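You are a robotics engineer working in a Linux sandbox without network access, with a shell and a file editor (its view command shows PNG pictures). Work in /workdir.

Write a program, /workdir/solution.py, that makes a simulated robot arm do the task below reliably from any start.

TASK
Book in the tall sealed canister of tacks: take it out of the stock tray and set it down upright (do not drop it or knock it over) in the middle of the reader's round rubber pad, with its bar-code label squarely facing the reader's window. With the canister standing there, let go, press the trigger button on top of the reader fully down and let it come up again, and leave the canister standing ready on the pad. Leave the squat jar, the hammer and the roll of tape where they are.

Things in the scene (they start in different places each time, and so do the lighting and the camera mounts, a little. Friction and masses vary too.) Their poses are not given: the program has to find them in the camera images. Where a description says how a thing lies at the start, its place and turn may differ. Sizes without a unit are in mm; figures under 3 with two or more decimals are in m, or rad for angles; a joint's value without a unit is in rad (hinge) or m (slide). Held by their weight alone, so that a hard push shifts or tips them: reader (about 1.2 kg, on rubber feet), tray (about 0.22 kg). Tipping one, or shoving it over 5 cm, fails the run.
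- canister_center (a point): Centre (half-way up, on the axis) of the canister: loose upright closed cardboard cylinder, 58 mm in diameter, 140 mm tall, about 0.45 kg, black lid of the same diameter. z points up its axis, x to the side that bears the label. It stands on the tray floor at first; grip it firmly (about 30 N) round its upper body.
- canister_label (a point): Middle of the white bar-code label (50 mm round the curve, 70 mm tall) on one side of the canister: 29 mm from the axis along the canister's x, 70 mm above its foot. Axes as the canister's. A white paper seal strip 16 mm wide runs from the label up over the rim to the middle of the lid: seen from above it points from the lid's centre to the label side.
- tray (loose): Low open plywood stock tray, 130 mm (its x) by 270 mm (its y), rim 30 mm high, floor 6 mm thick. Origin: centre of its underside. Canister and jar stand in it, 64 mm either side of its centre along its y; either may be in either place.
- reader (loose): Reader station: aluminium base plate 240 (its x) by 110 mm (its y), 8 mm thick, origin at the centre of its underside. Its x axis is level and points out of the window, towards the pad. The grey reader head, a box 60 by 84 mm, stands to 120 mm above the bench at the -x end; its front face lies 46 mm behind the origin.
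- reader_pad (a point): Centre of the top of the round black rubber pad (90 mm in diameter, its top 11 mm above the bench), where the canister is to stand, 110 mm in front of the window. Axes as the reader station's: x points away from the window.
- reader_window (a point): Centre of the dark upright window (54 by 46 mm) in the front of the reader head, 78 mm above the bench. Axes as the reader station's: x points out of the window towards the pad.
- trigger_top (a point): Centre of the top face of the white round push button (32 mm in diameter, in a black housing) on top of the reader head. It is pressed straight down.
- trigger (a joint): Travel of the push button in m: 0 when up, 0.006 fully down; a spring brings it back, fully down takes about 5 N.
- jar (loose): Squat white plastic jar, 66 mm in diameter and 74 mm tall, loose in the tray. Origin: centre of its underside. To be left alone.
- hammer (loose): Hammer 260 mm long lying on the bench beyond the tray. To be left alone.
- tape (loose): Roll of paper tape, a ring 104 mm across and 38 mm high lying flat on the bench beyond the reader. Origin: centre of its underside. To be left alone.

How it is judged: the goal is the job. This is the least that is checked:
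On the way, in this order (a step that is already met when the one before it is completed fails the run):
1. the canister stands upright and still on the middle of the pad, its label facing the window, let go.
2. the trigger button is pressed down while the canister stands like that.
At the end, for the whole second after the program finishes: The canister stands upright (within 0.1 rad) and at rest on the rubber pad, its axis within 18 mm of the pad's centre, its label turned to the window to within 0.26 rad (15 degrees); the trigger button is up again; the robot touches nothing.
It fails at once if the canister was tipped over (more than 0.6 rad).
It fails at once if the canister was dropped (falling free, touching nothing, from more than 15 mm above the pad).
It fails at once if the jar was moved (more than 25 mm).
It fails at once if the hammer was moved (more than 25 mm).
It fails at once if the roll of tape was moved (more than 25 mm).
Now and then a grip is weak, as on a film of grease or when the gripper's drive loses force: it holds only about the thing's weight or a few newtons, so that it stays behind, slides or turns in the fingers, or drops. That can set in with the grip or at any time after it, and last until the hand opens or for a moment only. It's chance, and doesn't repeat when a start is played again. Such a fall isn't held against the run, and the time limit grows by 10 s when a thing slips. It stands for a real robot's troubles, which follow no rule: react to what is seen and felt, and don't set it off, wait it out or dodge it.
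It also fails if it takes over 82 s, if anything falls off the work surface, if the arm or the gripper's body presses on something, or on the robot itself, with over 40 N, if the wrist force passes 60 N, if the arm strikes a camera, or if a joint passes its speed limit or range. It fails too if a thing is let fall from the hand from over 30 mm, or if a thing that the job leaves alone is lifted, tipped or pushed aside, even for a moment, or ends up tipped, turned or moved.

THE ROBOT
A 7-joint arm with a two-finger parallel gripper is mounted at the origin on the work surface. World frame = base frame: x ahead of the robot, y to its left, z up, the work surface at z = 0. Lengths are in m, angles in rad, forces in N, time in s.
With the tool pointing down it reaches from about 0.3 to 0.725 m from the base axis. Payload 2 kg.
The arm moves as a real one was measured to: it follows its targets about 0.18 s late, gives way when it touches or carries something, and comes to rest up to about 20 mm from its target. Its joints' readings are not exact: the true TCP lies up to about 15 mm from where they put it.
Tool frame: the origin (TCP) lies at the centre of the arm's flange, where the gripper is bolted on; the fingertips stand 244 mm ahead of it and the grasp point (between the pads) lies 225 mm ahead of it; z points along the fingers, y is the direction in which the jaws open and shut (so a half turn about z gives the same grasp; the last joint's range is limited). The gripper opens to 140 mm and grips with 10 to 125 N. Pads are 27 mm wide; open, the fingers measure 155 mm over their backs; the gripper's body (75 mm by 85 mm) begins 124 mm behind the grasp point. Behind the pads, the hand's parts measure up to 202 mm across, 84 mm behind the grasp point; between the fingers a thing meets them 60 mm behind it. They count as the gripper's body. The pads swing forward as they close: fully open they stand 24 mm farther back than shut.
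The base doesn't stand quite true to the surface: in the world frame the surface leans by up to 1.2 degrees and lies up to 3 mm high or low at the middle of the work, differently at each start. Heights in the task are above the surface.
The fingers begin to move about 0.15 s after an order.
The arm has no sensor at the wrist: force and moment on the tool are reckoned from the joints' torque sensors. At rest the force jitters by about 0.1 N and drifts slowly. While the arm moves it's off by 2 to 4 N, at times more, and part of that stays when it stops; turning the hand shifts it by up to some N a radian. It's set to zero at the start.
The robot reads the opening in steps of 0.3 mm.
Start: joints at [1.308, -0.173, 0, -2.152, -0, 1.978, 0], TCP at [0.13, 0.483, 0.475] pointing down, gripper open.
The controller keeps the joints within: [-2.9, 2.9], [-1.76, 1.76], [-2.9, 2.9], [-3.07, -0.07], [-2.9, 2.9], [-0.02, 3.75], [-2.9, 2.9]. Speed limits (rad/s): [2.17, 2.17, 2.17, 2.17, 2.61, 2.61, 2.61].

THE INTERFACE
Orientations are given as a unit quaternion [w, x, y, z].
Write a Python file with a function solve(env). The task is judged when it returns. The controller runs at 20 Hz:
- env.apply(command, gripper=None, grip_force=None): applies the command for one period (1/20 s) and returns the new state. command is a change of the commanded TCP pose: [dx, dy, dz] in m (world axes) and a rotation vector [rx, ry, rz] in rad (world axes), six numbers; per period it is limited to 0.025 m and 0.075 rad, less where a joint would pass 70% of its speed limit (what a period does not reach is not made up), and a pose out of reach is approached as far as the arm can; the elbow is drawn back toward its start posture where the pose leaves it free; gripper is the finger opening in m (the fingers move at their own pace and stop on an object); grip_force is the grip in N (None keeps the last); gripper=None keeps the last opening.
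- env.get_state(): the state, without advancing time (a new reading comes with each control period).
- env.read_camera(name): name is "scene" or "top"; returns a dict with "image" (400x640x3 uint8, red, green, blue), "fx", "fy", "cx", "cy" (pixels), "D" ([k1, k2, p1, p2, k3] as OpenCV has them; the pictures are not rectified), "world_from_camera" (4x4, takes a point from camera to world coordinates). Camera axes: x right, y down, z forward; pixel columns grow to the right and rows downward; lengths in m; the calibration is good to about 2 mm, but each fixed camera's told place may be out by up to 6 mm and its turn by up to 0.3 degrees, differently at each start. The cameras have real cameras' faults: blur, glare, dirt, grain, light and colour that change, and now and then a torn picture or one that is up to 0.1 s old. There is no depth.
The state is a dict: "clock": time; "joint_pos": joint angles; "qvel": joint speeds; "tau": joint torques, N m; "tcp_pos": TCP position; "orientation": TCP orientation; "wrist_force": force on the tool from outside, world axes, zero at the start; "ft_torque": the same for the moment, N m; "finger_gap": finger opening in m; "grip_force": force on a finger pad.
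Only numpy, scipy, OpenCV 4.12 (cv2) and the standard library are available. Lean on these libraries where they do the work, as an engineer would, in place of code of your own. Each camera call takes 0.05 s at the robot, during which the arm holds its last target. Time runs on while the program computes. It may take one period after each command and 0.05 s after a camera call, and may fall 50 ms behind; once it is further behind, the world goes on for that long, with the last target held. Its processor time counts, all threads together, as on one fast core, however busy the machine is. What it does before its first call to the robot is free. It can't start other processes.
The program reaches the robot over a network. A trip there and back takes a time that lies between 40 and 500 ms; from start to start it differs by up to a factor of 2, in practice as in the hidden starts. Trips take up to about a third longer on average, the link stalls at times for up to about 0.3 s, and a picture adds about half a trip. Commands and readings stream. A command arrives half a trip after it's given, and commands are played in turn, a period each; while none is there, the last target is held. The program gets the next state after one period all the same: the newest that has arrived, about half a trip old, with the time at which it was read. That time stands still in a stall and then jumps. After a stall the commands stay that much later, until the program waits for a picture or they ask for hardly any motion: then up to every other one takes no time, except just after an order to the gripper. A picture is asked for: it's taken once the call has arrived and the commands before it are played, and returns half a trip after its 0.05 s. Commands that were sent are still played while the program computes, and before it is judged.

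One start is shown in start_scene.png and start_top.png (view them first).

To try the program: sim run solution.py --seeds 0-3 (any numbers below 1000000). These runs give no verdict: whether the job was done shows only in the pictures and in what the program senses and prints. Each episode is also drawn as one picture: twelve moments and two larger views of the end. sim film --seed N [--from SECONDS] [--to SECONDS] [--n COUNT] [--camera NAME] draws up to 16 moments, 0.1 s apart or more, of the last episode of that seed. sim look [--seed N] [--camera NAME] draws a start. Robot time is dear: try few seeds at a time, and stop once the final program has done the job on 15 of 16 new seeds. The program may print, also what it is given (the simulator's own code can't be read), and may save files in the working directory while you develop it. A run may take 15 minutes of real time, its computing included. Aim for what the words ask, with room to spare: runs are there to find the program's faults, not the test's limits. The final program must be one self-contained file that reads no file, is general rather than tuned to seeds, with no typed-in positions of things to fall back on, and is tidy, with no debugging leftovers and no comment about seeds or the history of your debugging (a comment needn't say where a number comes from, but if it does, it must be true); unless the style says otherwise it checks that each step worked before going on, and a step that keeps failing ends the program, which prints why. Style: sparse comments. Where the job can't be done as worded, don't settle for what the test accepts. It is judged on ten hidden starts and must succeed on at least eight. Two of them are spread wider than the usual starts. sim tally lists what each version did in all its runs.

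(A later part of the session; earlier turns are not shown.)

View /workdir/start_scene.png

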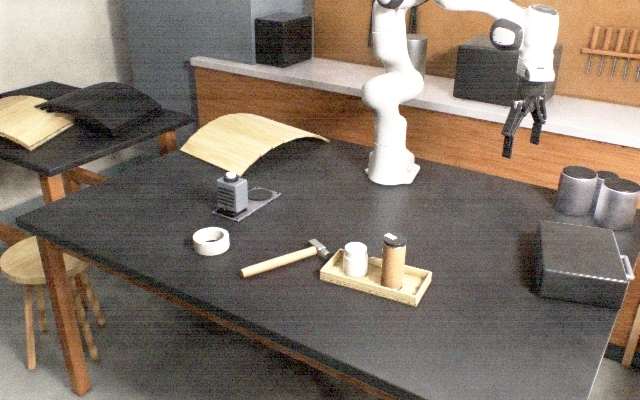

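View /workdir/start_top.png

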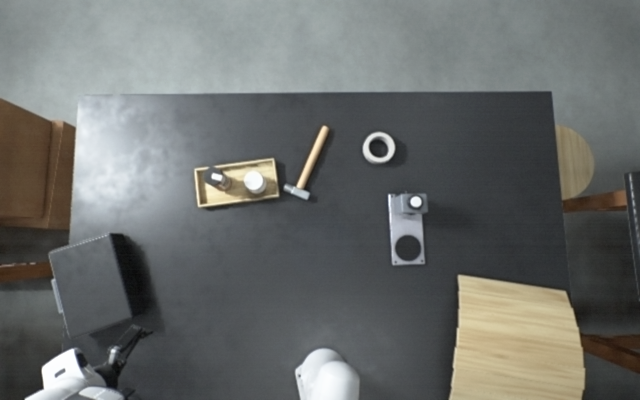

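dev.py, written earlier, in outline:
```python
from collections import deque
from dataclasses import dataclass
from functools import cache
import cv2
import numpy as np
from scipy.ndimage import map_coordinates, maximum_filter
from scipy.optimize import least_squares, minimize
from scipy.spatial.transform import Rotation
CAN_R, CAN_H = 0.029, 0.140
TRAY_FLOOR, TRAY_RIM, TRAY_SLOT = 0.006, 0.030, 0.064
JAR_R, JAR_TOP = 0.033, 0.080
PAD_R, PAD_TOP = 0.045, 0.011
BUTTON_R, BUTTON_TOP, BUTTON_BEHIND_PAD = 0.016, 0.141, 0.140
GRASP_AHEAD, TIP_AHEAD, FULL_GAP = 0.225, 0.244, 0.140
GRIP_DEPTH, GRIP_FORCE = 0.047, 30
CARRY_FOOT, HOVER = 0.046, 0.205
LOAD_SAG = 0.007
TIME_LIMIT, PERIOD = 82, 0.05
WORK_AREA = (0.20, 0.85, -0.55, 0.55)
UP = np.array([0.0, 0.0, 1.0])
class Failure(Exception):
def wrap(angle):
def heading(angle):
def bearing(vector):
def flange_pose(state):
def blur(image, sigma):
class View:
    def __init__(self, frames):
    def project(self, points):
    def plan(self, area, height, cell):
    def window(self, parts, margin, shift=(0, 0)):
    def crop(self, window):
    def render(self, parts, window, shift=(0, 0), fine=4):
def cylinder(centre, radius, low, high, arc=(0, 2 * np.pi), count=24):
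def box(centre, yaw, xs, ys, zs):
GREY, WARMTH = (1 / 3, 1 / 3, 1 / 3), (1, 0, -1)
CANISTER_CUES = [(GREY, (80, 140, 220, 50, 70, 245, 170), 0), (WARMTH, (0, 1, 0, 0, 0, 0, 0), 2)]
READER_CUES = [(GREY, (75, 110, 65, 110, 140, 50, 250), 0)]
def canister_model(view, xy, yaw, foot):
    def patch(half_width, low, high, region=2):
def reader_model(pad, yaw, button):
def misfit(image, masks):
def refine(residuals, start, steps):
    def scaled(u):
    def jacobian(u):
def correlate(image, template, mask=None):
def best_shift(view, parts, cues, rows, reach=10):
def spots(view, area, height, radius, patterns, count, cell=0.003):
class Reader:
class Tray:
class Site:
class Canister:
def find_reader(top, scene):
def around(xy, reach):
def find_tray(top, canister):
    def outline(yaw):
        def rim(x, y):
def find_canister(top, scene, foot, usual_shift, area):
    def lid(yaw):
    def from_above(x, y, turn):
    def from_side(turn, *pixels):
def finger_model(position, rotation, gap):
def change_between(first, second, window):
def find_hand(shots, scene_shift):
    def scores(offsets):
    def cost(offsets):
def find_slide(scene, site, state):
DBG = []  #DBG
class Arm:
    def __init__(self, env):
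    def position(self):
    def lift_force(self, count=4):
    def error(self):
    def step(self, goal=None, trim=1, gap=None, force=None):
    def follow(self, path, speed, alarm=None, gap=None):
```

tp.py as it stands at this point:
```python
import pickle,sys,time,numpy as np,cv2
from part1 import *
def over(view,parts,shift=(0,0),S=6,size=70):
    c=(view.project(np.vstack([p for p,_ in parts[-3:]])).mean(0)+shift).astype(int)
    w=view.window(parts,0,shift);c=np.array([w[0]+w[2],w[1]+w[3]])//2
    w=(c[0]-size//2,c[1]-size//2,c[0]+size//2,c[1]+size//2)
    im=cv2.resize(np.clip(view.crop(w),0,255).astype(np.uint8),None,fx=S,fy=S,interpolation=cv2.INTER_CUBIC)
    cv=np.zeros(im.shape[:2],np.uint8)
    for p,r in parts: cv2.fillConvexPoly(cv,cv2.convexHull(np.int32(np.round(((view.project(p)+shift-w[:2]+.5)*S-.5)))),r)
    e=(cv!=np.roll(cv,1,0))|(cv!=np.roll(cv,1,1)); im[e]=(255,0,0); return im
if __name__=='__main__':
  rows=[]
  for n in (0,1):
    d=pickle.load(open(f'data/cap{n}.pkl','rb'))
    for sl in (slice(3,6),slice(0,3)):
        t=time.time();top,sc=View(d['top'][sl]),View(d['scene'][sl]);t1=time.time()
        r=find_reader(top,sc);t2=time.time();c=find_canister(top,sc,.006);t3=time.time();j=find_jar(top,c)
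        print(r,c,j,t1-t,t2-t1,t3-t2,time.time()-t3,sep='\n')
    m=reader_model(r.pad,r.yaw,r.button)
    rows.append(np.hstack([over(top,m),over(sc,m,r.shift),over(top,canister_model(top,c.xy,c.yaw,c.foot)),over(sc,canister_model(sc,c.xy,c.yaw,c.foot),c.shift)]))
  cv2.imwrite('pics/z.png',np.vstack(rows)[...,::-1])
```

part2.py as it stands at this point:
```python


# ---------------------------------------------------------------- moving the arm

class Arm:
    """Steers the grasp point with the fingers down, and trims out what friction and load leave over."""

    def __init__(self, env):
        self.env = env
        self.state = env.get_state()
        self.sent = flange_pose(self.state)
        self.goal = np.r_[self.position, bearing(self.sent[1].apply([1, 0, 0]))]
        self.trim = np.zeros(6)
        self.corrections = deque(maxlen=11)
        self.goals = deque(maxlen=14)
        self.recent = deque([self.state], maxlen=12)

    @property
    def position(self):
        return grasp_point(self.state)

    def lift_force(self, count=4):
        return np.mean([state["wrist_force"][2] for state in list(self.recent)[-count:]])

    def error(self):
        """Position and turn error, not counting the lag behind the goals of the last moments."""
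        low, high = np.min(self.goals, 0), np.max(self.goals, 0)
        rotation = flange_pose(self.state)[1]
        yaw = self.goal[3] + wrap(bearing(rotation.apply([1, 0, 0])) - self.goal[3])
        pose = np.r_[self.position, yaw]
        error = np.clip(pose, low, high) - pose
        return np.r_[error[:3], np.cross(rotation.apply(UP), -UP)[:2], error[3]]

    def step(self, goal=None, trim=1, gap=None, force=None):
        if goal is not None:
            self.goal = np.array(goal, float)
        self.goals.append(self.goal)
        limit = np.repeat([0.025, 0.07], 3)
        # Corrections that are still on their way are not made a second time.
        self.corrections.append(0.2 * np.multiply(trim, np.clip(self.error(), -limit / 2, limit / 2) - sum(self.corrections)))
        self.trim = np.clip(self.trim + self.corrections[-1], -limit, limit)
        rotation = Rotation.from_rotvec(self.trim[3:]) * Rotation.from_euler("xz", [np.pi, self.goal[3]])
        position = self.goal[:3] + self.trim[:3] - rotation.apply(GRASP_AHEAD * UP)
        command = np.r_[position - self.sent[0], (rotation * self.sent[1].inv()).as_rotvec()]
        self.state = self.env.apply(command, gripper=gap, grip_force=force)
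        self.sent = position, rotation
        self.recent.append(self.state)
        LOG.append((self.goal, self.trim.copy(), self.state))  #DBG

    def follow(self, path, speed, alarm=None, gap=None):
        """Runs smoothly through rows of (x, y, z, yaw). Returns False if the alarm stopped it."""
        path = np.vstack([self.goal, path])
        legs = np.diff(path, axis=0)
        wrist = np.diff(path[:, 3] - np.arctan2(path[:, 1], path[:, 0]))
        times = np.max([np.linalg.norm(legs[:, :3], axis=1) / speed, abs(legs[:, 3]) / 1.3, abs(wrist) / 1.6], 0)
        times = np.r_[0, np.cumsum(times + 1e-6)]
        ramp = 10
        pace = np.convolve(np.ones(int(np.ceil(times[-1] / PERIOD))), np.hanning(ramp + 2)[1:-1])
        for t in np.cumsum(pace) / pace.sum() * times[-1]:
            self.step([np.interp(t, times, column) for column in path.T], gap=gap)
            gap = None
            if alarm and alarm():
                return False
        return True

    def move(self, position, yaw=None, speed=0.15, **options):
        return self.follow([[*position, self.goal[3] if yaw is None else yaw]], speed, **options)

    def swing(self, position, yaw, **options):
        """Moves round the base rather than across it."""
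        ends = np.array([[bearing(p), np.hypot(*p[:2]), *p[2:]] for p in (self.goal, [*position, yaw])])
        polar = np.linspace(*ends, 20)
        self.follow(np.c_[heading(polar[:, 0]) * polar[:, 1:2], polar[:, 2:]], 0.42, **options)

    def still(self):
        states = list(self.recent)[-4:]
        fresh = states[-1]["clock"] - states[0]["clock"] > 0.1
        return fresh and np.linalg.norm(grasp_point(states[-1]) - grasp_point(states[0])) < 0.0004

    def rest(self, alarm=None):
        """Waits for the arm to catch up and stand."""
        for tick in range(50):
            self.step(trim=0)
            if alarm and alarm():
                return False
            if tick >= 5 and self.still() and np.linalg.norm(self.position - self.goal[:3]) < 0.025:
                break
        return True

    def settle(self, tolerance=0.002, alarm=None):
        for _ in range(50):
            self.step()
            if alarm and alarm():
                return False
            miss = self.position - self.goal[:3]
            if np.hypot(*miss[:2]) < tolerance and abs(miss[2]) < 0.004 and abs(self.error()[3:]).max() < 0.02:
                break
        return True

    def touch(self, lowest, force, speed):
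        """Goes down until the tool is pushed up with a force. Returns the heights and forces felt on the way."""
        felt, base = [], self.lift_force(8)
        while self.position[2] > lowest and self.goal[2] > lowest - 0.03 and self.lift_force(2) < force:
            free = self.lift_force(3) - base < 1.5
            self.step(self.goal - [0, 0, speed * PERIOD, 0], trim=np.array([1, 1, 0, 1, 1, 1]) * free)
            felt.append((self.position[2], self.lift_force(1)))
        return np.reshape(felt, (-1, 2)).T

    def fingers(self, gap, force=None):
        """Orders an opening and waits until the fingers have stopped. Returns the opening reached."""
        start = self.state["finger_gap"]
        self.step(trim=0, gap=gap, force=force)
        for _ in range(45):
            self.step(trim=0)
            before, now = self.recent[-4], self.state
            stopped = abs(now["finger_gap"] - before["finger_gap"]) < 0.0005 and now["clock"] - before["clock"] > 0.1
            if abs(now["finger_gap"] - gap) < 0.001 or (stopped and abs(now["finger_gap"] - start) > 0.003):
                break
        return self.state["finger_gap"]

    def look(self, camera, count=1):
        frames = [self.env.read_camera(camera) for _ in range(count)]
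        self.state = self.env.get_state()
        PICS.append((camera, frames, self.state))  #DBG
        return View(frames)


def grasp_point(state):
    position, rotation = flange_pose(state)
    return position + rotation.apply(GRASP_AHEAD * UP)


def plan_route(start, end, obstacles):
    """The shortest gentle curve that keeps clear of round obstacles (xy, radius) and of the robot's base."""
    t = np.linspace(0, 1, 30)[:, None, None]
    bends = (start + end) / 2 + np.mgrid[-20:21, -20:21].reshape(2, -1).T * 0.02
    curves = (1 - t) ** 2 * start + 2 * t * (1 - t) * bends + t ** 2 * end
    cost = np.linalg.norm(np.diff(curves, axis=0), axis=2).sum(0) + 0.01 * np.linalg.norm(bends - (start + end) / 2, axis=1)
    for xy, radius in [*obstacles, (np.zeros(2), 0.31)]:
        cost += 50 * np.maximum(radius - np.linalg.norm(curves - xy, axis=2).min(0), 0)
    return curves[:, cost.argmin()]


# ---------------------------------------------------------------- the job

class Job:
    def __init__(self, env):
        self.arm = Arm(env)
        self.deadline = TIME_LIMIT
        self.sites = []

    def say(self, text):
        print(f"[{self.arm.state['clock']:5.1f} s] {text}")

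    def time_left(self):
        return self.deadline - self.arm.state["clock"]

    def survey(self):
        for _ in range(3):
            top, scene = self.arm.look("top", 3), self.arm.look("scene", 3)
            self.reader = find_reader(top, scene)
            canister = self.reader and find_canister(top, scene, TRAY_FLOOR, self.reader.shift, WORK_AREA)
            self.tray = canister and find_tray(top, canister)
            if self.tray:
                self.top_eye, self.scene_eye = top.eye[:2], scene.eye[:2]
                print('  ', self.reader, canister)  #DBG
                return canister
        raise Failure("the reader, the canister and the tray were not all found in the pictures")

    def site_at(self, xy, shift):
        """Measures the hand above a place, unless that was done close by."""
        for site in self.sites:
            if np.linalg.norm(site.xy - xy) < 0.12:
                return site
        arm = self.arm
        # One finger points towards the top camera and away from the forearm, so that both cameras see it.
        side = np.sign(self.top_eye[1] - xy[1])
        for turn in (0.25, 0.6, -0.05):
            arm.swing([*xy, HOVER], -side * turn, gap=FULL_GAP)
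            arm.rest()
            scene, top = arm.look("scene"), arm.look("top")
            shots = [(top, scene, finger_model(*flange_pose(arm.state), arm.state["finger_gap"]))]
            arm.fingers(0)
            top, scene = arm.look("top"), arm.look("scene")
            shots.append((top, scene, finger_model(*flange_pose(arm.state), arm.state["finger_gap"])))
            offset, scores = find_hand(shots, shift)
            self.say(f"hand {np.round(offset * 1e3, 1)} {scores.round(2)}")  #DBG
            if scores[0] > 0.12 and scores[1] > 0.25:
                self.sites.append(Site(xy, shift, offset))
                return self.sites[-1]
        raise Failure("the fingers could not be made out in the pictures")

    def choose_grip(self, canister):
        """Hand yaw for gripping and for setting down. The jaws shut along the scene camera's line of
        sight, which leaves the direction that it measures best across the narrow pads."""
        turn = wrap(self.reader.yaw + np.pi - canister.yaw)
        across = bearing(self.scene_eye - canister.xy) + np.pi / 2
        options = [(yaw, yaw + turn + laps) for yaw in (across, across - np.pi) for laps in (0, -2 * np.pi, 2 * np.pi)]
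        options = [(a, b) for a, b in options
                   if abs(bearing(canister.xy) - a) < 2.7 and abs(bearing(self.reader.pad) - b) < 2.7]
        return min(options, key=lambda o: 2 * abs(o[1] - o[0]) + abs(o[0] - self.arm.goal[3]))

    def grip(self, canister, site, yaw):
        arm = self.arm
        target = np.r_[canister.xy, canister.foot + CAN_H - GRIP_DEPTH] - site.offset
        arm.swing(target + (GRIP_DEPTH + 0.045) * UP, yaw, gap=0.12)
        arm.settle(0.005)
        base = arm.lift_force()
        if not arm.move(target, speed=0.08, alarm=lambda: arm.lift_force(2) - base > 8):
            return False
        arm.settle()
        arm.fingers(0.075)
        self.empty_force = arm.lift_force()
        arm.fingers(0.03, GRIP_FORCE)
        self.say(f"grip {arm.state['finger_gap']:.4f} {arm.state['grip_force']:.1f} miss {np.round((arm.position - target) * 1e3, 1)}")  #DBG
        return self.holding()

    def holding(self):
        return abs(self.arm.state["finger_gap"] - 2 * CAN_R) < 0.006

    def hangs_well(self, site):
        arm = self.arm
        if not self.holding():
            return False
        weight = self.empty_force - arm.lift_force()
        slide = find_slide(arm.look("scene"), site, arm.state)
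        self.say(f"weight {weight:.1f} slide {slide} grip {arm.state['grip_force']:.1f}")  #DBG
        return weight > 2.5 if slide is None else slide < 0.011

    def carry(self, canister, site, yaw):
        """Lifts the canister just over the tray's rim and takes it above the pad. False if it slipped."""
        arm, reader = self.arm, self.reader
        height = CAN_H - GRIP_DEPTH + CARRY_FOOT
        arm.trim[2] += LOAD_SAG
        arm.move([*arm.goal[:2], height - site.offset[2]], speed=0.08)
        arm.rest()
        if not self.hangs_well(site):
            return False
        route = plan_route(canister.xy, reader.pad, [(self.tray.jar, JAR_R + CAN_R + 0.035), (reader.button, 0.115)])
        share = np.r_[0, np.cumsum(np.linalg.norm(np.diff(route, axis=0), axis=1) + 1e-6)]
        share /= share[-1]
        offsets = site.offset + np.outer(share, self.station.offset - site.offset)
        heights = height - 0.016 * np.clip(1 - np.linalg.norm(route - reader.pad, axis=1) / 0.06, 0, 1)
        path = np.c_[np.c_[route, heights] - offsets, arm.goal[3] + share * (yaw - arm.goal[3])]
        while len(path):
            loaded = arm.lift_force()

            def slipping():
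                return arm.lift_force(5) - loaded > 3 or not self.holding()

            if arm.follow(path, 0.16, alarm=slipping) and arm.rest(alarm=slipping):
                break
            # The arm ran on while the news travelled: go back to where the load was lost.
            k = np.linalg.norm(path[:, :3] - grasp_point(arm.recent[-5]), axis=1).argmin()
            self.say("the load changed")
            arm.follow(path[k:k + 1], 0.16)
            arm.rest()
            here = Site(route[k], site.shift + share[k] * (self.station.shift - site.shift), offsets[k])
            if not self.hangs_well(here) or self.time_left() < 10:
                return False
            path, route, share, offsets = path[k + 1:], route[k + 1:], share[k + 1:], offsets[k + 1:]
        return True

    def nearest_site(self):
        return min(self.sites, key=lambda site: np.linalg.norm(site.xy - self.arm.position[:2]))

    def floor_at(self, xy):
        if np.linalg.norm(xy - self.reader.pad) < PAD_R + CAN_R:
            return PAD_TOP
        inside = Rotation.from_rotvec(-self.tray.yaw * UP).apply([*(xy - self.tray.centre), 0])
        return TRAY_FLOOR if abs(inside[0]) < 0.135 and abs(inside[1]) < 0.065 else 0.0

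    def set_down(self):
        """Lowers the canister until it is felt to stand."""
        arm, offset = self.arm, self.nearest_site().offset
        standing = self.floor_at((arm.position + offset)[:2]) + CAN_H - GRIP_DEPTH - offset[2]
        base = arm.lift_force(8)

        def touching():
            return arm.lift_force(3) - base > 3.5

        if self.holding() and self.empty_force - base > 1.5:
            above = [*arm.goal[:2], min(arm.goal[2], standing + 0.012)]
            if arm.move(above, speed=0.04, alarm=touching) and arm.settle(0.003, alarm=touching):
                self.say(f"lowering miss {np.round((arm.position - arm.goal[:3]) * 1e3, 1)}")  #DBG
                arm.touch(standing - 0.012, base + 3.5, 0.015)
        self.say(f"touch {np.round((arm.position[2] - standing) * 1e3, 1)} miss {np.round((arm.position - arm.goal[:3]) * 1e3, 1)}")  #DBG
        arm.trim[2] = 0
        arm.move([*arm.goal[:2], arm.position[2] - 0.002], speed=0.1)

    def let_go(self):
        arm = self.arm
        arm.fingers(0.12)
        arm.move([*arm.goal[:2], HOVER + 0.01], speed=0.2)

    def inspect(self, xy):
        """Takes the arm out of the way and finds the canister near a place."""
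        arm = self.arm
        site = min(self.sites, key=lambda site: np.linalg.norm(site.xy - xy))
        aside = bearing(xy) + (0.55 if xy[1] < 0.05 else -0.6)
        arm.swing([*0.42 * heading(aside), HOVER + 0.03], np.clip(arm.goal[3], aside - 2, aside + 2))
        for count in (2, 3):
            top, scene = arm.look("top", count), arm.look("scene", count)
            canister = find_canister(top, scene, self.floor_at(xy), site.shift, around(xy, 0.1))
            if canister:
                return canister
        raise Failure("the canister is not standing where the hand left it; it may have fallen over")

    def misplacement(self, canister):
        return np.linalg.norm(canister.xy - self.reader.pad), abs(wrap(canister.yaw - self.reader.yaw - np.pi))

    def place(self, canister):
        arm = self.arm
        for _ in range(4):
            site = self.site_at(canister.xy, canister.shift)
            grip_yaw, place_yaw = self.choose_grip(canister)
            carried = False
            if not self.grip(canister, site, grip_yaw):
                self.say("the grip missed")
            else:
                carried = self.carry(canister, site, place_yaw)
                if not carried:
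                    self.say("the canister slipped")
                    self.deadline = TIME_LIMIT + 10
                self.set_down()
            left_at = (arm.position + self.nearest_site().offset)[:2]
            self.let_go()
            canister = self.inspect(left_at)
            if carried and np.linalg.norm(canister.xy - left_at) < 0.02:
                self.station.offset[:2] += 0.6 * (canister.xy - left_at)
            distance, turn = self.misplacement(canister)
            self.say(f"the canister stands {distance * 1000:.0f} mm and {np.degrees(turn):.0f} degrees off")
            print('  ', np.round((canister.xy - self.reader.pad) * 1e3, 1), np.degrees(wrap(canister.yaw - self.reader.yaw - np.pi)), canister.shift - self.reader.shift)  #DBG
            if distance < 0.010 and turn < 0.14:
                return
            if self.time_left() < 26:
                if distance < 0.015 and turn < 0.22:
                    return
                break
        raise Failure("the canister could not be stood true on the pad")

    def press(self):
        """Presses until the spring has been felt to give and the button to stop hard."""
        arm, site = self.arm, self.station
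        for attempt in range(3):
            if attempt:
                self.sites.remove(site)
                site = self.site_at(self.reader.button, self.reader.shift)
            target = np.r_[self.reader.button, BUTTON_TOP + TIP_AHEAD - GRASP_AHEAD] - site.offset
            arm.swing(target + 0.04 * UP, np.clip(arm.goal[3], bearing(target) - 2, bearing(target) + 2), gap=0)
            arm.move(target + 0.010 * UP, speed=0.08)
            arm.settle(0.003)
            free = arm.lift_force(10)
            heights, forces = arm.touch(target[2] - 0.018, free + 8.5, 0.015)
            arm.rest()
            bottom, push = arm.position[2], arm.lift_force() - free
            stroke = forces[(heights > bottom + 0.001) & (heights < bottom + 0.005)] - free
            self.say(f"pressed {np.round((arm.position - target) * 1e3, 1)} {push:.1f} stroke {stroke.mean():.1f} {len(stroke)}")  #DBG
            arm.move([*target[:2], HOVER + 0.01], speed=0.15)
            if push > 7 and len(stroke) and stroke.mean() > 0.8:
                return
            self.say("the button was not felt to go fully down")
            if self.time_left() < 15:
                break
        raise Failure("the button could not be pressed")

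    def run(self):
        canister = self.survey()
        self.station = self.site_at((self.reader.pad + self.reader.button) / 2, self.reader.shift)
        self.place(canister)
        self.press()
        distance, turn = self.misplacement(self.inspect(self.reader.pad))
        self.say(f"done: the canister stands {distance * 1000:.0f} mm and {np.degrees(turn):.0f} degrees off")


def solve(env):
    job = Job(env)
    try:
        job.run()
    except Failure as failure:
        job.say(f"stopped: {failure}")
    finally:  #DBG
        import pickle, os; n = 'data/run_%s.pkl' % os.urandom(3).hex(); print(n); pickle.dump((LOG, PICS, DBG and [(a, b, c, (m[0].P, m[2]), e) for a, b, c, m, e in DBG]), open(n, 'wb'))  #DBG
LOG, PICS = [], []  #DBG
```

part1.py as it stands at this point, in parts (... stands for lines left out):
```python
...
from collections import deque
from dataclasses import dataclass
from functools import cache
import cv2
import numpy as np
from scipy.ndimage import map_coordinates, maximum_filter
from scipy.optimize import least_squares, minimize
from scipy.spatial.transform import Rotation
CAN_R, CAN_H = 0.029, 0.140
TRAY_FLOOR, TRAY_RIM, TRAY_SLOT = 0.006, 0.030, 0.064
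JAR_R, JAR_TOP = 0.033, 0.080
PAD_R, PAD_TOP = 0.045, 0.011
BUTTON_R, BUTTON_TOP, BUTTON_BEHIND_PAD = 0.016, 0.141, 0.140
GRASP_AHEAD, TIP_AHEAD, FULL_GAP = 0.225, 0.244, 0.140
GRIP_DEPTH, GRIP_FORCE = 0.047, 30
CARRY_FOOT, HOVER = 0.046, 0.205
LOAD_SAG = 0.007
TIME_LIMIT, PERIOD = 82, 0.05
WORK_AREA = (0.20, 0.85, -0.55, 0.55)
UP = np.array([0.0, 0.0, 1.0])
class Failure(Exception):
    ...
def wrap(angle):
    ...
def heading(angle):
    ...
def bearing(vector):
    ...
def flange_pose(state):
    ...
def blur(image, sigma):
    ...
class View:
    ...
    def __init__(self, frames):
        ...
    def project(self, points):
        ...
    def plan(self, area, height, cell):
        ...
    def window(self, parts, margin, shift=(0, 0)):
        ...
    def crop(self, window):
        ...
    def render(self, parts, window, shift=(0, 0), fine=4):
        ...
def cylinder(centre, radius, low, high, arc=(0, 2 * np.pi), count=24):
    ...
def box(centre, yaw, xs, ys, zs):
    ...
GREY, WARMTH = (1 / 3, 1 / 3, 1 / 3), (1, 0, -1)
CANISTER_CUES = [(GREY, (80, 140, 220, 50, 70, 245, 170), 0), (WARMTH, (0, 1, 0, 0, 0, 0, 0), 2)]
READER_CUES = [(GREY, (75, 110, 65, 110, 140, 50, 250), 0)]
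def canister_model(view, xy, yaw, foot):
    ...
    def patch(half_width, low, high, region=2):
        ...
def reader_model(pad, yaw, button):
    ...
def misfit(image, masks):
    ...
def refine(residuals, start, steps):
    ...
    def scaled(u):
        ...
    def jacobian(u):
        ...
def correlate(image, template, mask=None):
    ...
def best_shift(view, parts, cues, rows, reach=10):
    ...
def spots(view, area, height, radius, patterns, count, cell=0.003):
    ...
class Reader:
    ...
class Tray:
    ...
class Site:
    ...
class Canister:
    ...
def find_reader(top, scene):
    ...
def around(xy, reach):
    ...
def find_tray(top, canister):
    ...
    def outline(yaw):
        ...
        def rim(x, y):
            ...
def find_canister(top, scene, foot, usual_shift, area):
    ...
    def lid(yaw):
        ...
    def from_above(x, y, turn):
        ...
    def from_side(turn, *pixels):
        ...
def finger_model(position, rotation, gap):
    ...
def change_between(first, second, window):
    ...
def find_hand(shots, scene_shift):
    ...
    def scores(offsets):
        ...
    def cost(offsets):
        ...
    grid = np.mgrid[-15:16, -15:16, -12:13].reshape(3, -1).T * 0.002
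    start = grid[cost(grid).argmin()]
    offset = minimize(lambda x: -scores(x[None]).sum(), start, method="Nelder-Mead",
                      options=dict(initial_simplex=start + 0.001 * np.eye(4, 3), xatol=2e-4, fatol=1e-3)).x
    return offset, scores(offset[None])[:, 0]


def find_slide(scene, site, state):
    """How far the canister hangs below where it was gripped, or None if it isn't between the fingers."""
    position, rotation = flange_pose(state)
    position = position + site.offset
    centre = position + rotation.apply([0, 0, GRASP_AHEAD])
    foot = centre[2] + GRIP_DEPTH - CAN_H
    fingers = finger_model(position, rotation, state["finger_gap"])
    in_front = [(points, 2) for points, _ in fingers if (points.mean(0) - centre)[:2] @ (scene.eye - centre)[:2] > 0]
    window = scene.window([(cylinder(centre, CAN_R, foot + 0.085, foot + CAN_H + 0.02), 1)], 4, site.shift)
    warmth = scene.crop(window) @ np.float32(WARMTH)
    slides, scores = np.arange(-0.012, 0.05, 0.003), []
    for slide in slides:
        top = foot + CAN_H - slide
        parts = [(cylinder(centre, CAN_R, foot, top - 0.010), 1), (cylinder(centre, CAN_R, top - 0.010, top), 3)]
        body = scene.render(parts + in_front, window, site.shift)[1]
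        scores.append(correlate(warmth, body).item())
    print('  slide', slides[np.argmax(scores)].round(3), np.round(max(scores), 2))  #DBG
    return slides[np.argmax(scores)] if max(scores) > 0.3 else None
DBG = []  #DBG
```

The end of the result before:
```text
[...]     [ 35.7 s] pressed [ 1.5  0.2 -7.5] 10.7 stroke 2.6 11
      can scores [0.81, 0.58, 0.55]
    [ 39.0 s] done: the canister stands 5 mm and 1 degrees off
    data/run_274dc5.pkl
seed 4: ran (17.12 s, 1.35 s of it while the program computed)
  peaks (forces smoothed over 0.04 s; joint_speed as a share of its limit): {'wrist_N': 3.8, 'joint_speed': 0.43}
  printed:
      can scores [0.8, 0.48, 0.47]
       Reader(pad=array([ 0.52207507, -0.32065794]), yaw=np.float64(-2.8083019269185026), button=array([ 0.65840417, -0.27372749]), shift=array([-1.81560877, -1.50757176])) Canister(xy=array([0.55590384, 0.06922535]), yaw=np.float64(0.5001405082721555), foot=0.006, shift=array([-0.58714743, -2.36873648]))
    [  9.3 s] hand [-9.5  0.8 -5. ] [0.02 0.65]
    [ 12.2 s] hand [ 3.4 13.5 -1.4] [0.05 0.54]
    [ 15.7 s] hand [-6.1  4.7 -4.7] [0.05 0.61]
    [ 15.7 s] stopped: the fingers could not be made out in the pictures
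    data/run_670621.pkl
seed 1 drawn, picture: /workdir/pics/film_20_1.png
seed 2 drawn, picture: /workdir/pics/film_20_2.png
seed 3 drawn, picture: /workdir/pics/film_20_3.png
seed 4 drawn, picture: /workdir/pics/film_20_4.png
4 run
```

```bash
cd /workdir; cat > hv.py <<'E'
import pickle,sys;from dev import *
from tp import over
rows=[]
for n in sys.argv[1:]:
    _,pics,dbg=pickle.load(open(f'data/run_{n}.pkl','rb'))
    ims=[]
    for k in range(3):
        if 2*k>=len(dbg): ims+=[np.zeros((300,300,3),np.uint8)]*2; continue
        c,f,s=pics[3+4*k]
        ims.append(over(View(f),finger_model(*flange_pose(s),s['finger_gap']),S=3,size=100))
        ch=dbg[2*k][0]; c=np.zeros((300,300,3),np.uint8);im=cv2.resize(np.uint8(ch*255),None,fx=2.5,fy=2.5)[:300,:300];c[:im.shape[0],:im.shape[1]]=im[...,None];ims.append(c)
    rows.append(np.hstack(ims))
cv2.imwrite('pics/z.png',np.vstack(rows)[...,::-1])
E
python3 hv.py 7f0e7e 86b57d 274dc5 670621
```

View /workdir/pics/z.png

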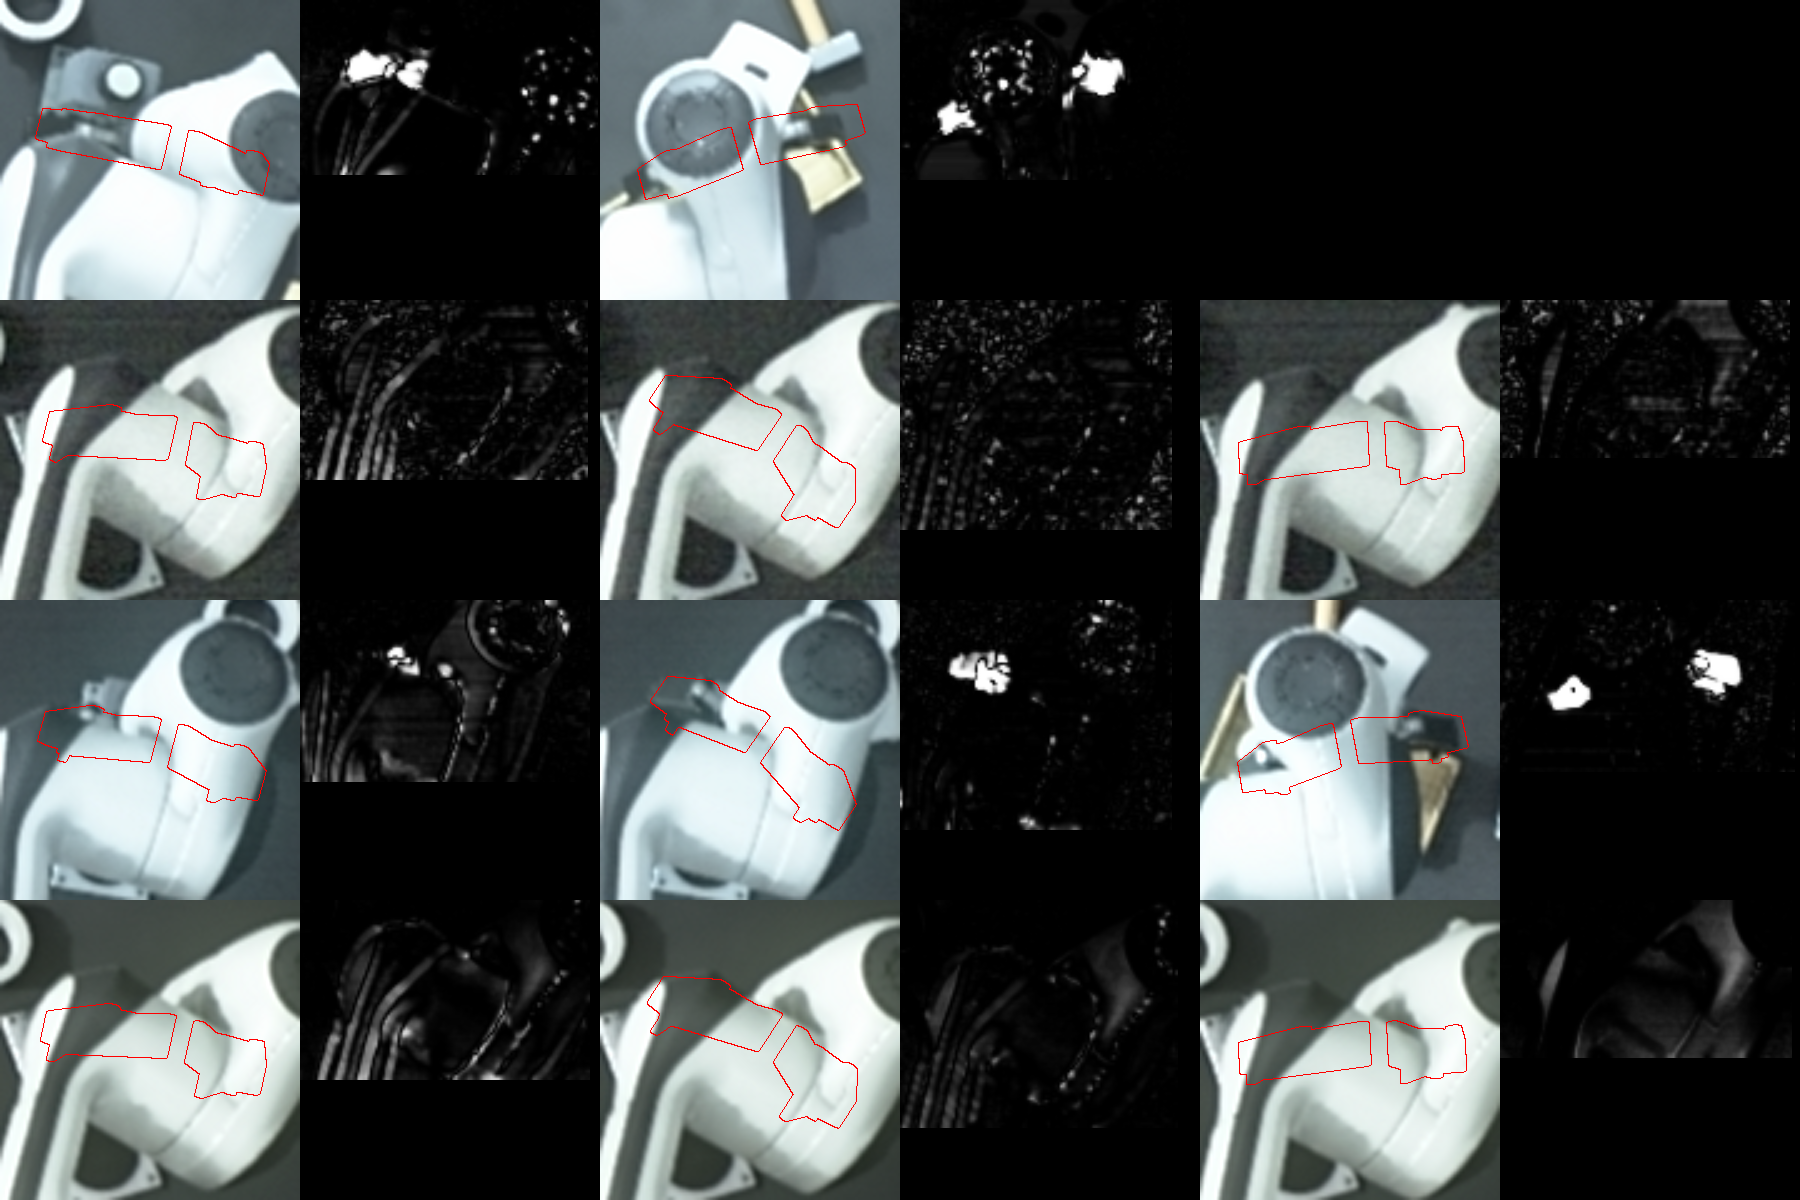

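```bash
cd /workdir; cat > kin.py <<'E'
import numpy as np
from scipy.spatial.transform import Rotation as R
from scipy.optimize import least_squares
A=[0,0,0,.0825,-.0825,0,.088];D=[.333,0,.316,0,.384,0,0];AL=np.array([0,-1,1,1,-1,1,1])*np.pi/2
def fk(q,L=.107+.19):
    T=np.eye(4)
    for a,d,al,t in zip(A,D,AL,q):
        c,s,ca,sa=np.cos(t),np.sin(t),np.cos(al),np.sin(al)
        T=T@np.array([[c,-s,0,a],[s*ca,c*ca,-sa,-d*sa],[s*sa,c*sa,ca,d*ca],[0,0,0,1]])
    return T[:3,3]+T[:3,2]*L,T[:3,2]
def ik(p,lean,q3):
    b=np.arctan2(p[1],p[0]);z=np.array([np.sin(lean)*np.cos(b),np.sin(lean)*np.sin(b),-np.cos(lean)])
    return least_squares(lambda q:np.r_[fk(q)[0]-p,fk(q)[1]-z,q[2]-q3,q[6]],[b,0,0,-2.1,0,2,0]).x
J=lambda q:np.array([(fk(q+d*1e-5)[0]-fk(q)[0])/1e-5 for d in np.eye(7)]).T
for pad in ([.52,-.32],[.37,-.24],[.5,-.12]):
    t=J(ik([*pad,.14],0,-.2)); s=7/np.linalg.norm(t); print(pad,'sigma',s)
    for n,p,l in (('above',[*pad,.24],0),('lean.3',[*pad,.24],.3),('lean.45',[*pad,.24],.45),('in',[.34,-.2,.24],0),('tray',[.53,.2,.24],0)):
        print('  ',n,np.round(np.linalg.norm((J(ik(p,l,-.35))-t),axis=1)*s,1))
E
python3 kin.py
```

```text
[0.52, -0.32] sigma 5.333016893331332
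   above [0.6 0.4 0.2]
   lean.3 [0.6 0.5 0.7]
   lean.45 [0.8 0.8 0.9]
   in [1.3 1.9 1.4]
   tray [4.1 2.6 0.4]
[0.37, -0.24] sigma 6.569327441707839
   above [0.9 0.6 0.4]
   lean.3 [1.1 0.7 1. ]
   lean.45 [1.3 1.1 1.3]
   in [1.  1.  0.6]
   tray [4.2 3.9 0.8]
[0.5, -0.12] sigma 5.962150578748338
   above [0.8 0.4 0.3]
   lean.3 [0.9 0.6 0.9]
   lean.45 [1.  1.  1.1]
   in [1.3 2.  1. ]
   tray [3.  2.  0.3]
```

```bash
cd /workdir; python3 - <<'E'
s=open('part2.py').read()
def rep(a,b):
    global s
    assert a in s,a
    s=s.replace(a,b)
rep('''    """Steers the grasp point with the fingers down, and trims out what friction and load leave over."""''','''    """Steers to goals (x, y, z of the grasp point, yaw, outward lean) and trims out friction and load."""''')
rep("apply([1, 0, 0]))]\n","apply([1, 0, 0])), 0]\n")
a=s.index("        rotation = flange_pose(self.state)[1]");b=s.index("        yaw = self.goal[3] + wrap")
s=s[:a]+'''        rotation = flange_pose(self.state)[1]
        lean = np.arcsin(rotation.apply(UP)[:2] @ heading(bearing(self.goal)))
        rotation = self.leaning(-np.clip(lean, low[4], high[4])) * rotation
'''+s[b:]
rep("np.clip(pose, low, high)","np.clip(pose, low[:4], high[:4])")
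rep("    def error(self):",'''    def leaning(self, angle):
        return Rotation.from_rotvec([*angle * heading(bearing(self.goal) - np.pi / 2), 0])

    def error(self):''')
rep('''Rotation.from_rotvec(self.trim[3:]) * Rotation.from_euler("xz", [np.pi, self.goal[3]])''','''self.leaning(self.goal[4]) * Rotation.from_euler("xz", [np.pi, self.goal[3]])
        rotation = Rotation.from_rotvec(self.trim[3:]) * rotation''')
rep("rows of (x, y, z, yaw)","a list of goals")
rep('''        times = np.max([np.linalg.norm(legs[:, :3], axis=1) / speed, abs(legs[:, 3]) / 1.3, abs(wrist) / 1.6], 0)
''','''        times = np.max([np.linalg.norm(legs[:, :3], axis=1) / speed, abs(legs[:, 3]) / 1.3, abs(legs[:, 4]) / 0.5,
                        abs(wrist) / 1.6], 0)
''')
rep("def move(self, position, yaw=None, speed=0.15, **options):","def move(self, position, speed, **options):")
rep("[[*position, self.goal[3] if yaw is None else yaw]]","[[*position, *self.goal[3:]]]")
rep("def swing(self, position, yaw, **options)","def swing(self, position, yaw, lean=0, **options)")
rep("[*position, yaw])])","[*position, yaw, lean])])")
rep("speed * PERIOD, 0]","speed * PERIOD, 0, 0]")
rep("share * (yaw - arm.goal[3])]","share * (yaw - arm.goal[3]), 0 * share]")
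a=s.index("        # One finger points");b=s.index("            arm.rest()\n            scene, top")
s=s[:a]+'''        # Leaning brings the fingers out from under the forearm, into the top camera's sight.
        lean = np.clip(1.7 * (np.linalg.norm(xy) - 0.3), 0.15, 0.5)
        for yaw in (0.1, -0.3, 0.5):
            arm.swing([*xy, HOVER], yaw, lean, gap=FULL_GAP)
'''+s[b:]
rep("abs(miss[2]) < 0.004","abs(miss[2]) < 0.003")
rep("        arm.fingers(0.03, GRIP_FORCE)\n","        self.grip_height = arm.position[2] + site.offset[2] - canister.foot\n        arm.fingers(0.03, GRIP_FORCE)\n")
rep("site, arm.state)","site, arm.state, self.grip_height)")
rep("height = CAN_H - GRIP_DEPTH + CARRY_FOOT","height = CARRY_FOOT + self.grip_height")
rep("+ CAN_H - GRIP_DEPTH - offset[2]","+ self.grip_height - offset[2]")
open('part2.py','w').write(s)
s=open('part1.py').read()
rep("def find_slide(scene, site, state)","def find_slide(scene, site, state, grip_height)")
rep("centre[2] + GRIP_DEPTH - CAN_H","centre[2] - grip_height")
open('part1.py','w').write(s)
E
cat part1.py part2.py > dev.py; cat > run.sh <<'E'
cat part1.py part2.py > dev.py; sim run dev.py --seeds $1 | tee -a runs.log | grep -v -e "reader sc" -e "Reader(" -e printed -e "   slide" | sed 's/(forces smoothed.*limit)//'
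E
sh run.sh 4-7
```

```text
seed 4: ran (40.54 s, 2.15 s of it while the program computed)
  peaks : {'wrist_N': 14.0, 'joint_speed': 0.65}
      can scores [0.8, 0.48, 0.47]
    [  8.5 s] hand [-3.1  4.6 -2.7] [0.44 0.69]
    [ 12.4 s] hand [-4.6  4.6 -2. ] [0.36 0.43]
    [ 16.8 s] grip 0.0575 31.7 miss [ 0.8 -0.5  2.1]
    [ 18.6 s] weight 4.4 slide -3.469446951953614e-18 grip 31.7
    [ 24.0 s] lowering miss [-1.3  2.5  1.2]
    [ 25.4 s] touch 1.7 miss [ 2.5 -2.  11.4]
      can scores [0.68, 0.3, 0.29]
    [ 29.8 s] the canister stands 5 mm and 1 degrees off
       [4.5 0.2] -0.6610267333218631 [ 0.26659302 -0.72595357]
    [ 35.2 s] pressed [ 0.5 -0.4 -4.7] 10.7 stroke 4.4 15
      can scores [0.69, 0.3, 0.28]
    [ 38.7 s] done: the canister stands 5 mm and 0 degrees off
    data/run_bc2f97.pkl
seed 5: ran (45.3 s, 2.02 s of it while the program computed)
  peaks : {'wrist_N': 13.58, 'joint_speed': 0.49}
      can scores [0.88, 0.45, 0.45]
    [  9.2 s] hand [-0.6  7.1  7.5] [0.32 0.66]
    [ 14.3 s] hand [-0.6  3.5 -3. ] [0.31 0.41]
    [ 19.5 s] grip 0.0572 30.7 miss [ 1.7 -0.3  1.6]
    [ 21.5 s] weight 3.8 slide 0.0029999999999999957 grip 30.5
    [ 27.9 s] lowering miss [-0.7 -0.2  2.7]
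    [ 29.3 s] touch 0.4 miss [0.  0.4 9.4]
      can scores [0.84, 0.6, 0.55]
    [ 34.2 s] the canister stands 6 mm and 5 degrees off
       [-0.8  5.4] -5.023210597988822 [ 0.54425211 -0.50762706]
    [ 39.6 s] pressed [ 2.8 -0.8 -3.6] 10.5 stroke 3.1 11
      can scores [0.84, 0.6, 0.55]
    [ 43.5 s] done: the canister stands 6 mm and 8 degrees off
    data/run_8b5805.pkl
seed 6: ran (45.48 s, 2.24 s of it while the program computed)
  peaks : {'wrist_N': 13.23, 'joint_speed': 0.52}
      can scores [0.69, 0.6, 0.56]
    [  9.8 s] hand [ 0.6  0.3 -2.5] [0.41 0.62]
    [ 14.9 s] hand [-5.3  3.3 -3.6] [0.44 0.57]
    [ 20.0 s] grip 0.0572 30.6 miss [ 0.  -0.   2.2]
    [ 22.2 s] weight 4.0 slide 0.0029999999999999957 grip 30.5
    [ 27.7 s] lowering miss [-2.2  1.7  3. ]
    [ 29.4 s] touch 0.0 miss [ 0.2 -0.  13.5]
      can scores [0.76, 0.54, 0.5]
    [ 34.3 s] the canister stands 6 mm and 1 degrees off
       [5.7 2.2] 0.9472915721548086 [ 0.29892258 -0.50877802]
    [ 39.8 s] pressed [ 1.  -0.  -6.7] 10.8 stroke 4.1 12
      can scores [0.73, 0.54, 0.52]
    [ 43.6 s] done: the canister stands 6 mm and 1 degrees off
    data/run_f87f87.pkl
seed 7: ran (42.82 s, 2.02 s of it while the program computed)
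  peaks : {'wrist_N': 14.1, 'joint_speed': 0.46}
      can scores [0.79, 0.64, 0.35]
    [  9.0 s] hand [1.6 2.5 4.8] [0.35 0.56]
    [ 14.1 s] hand [-3.3  1.2 -6.3] [0.32 0.52]
    [ 18.6 s] grip 0.0572 30.2 miss [ 1.3 -0.4  0.4]
    [ 20.5 s] weight 3.9 slide 0.005999999999999995 grip 31.5
    [ 26.8 s] lowering miss [-1.9  2.3  0.6]
    [ 28.1 s] touch 2.0 miss [ 1.7 -0.6  8.8]
      can scores [0.66, 0.47, 0.4]
    [ 32.6 s] the canister stands 4 mm and 1 degrees off
       [ 3.7 -0.5] 1.3419765462215603 [0.24345529 0.0823401 ]
    [ 37.7 s] pressed [ 0.  -0.1 -5. ] 10.7 stroke 3.5 11
      can scores [0.58, 0.38, 0.35]
    [ 41.0 s] done: the canister stands 4 mm and 1 degrees off
    data/run_1c2d2a.pkl
seed 4 drawn, picture: /workdir/pics/film_24_4.png
seed 5 drawn, picture: /workdir/pics/film_24_5.png
seed 6 drawn, picture: /workdir/pics/film_24_6.png
seed 7 drawn, picture: /workdir/pics/film_24_7.png
4 run
```

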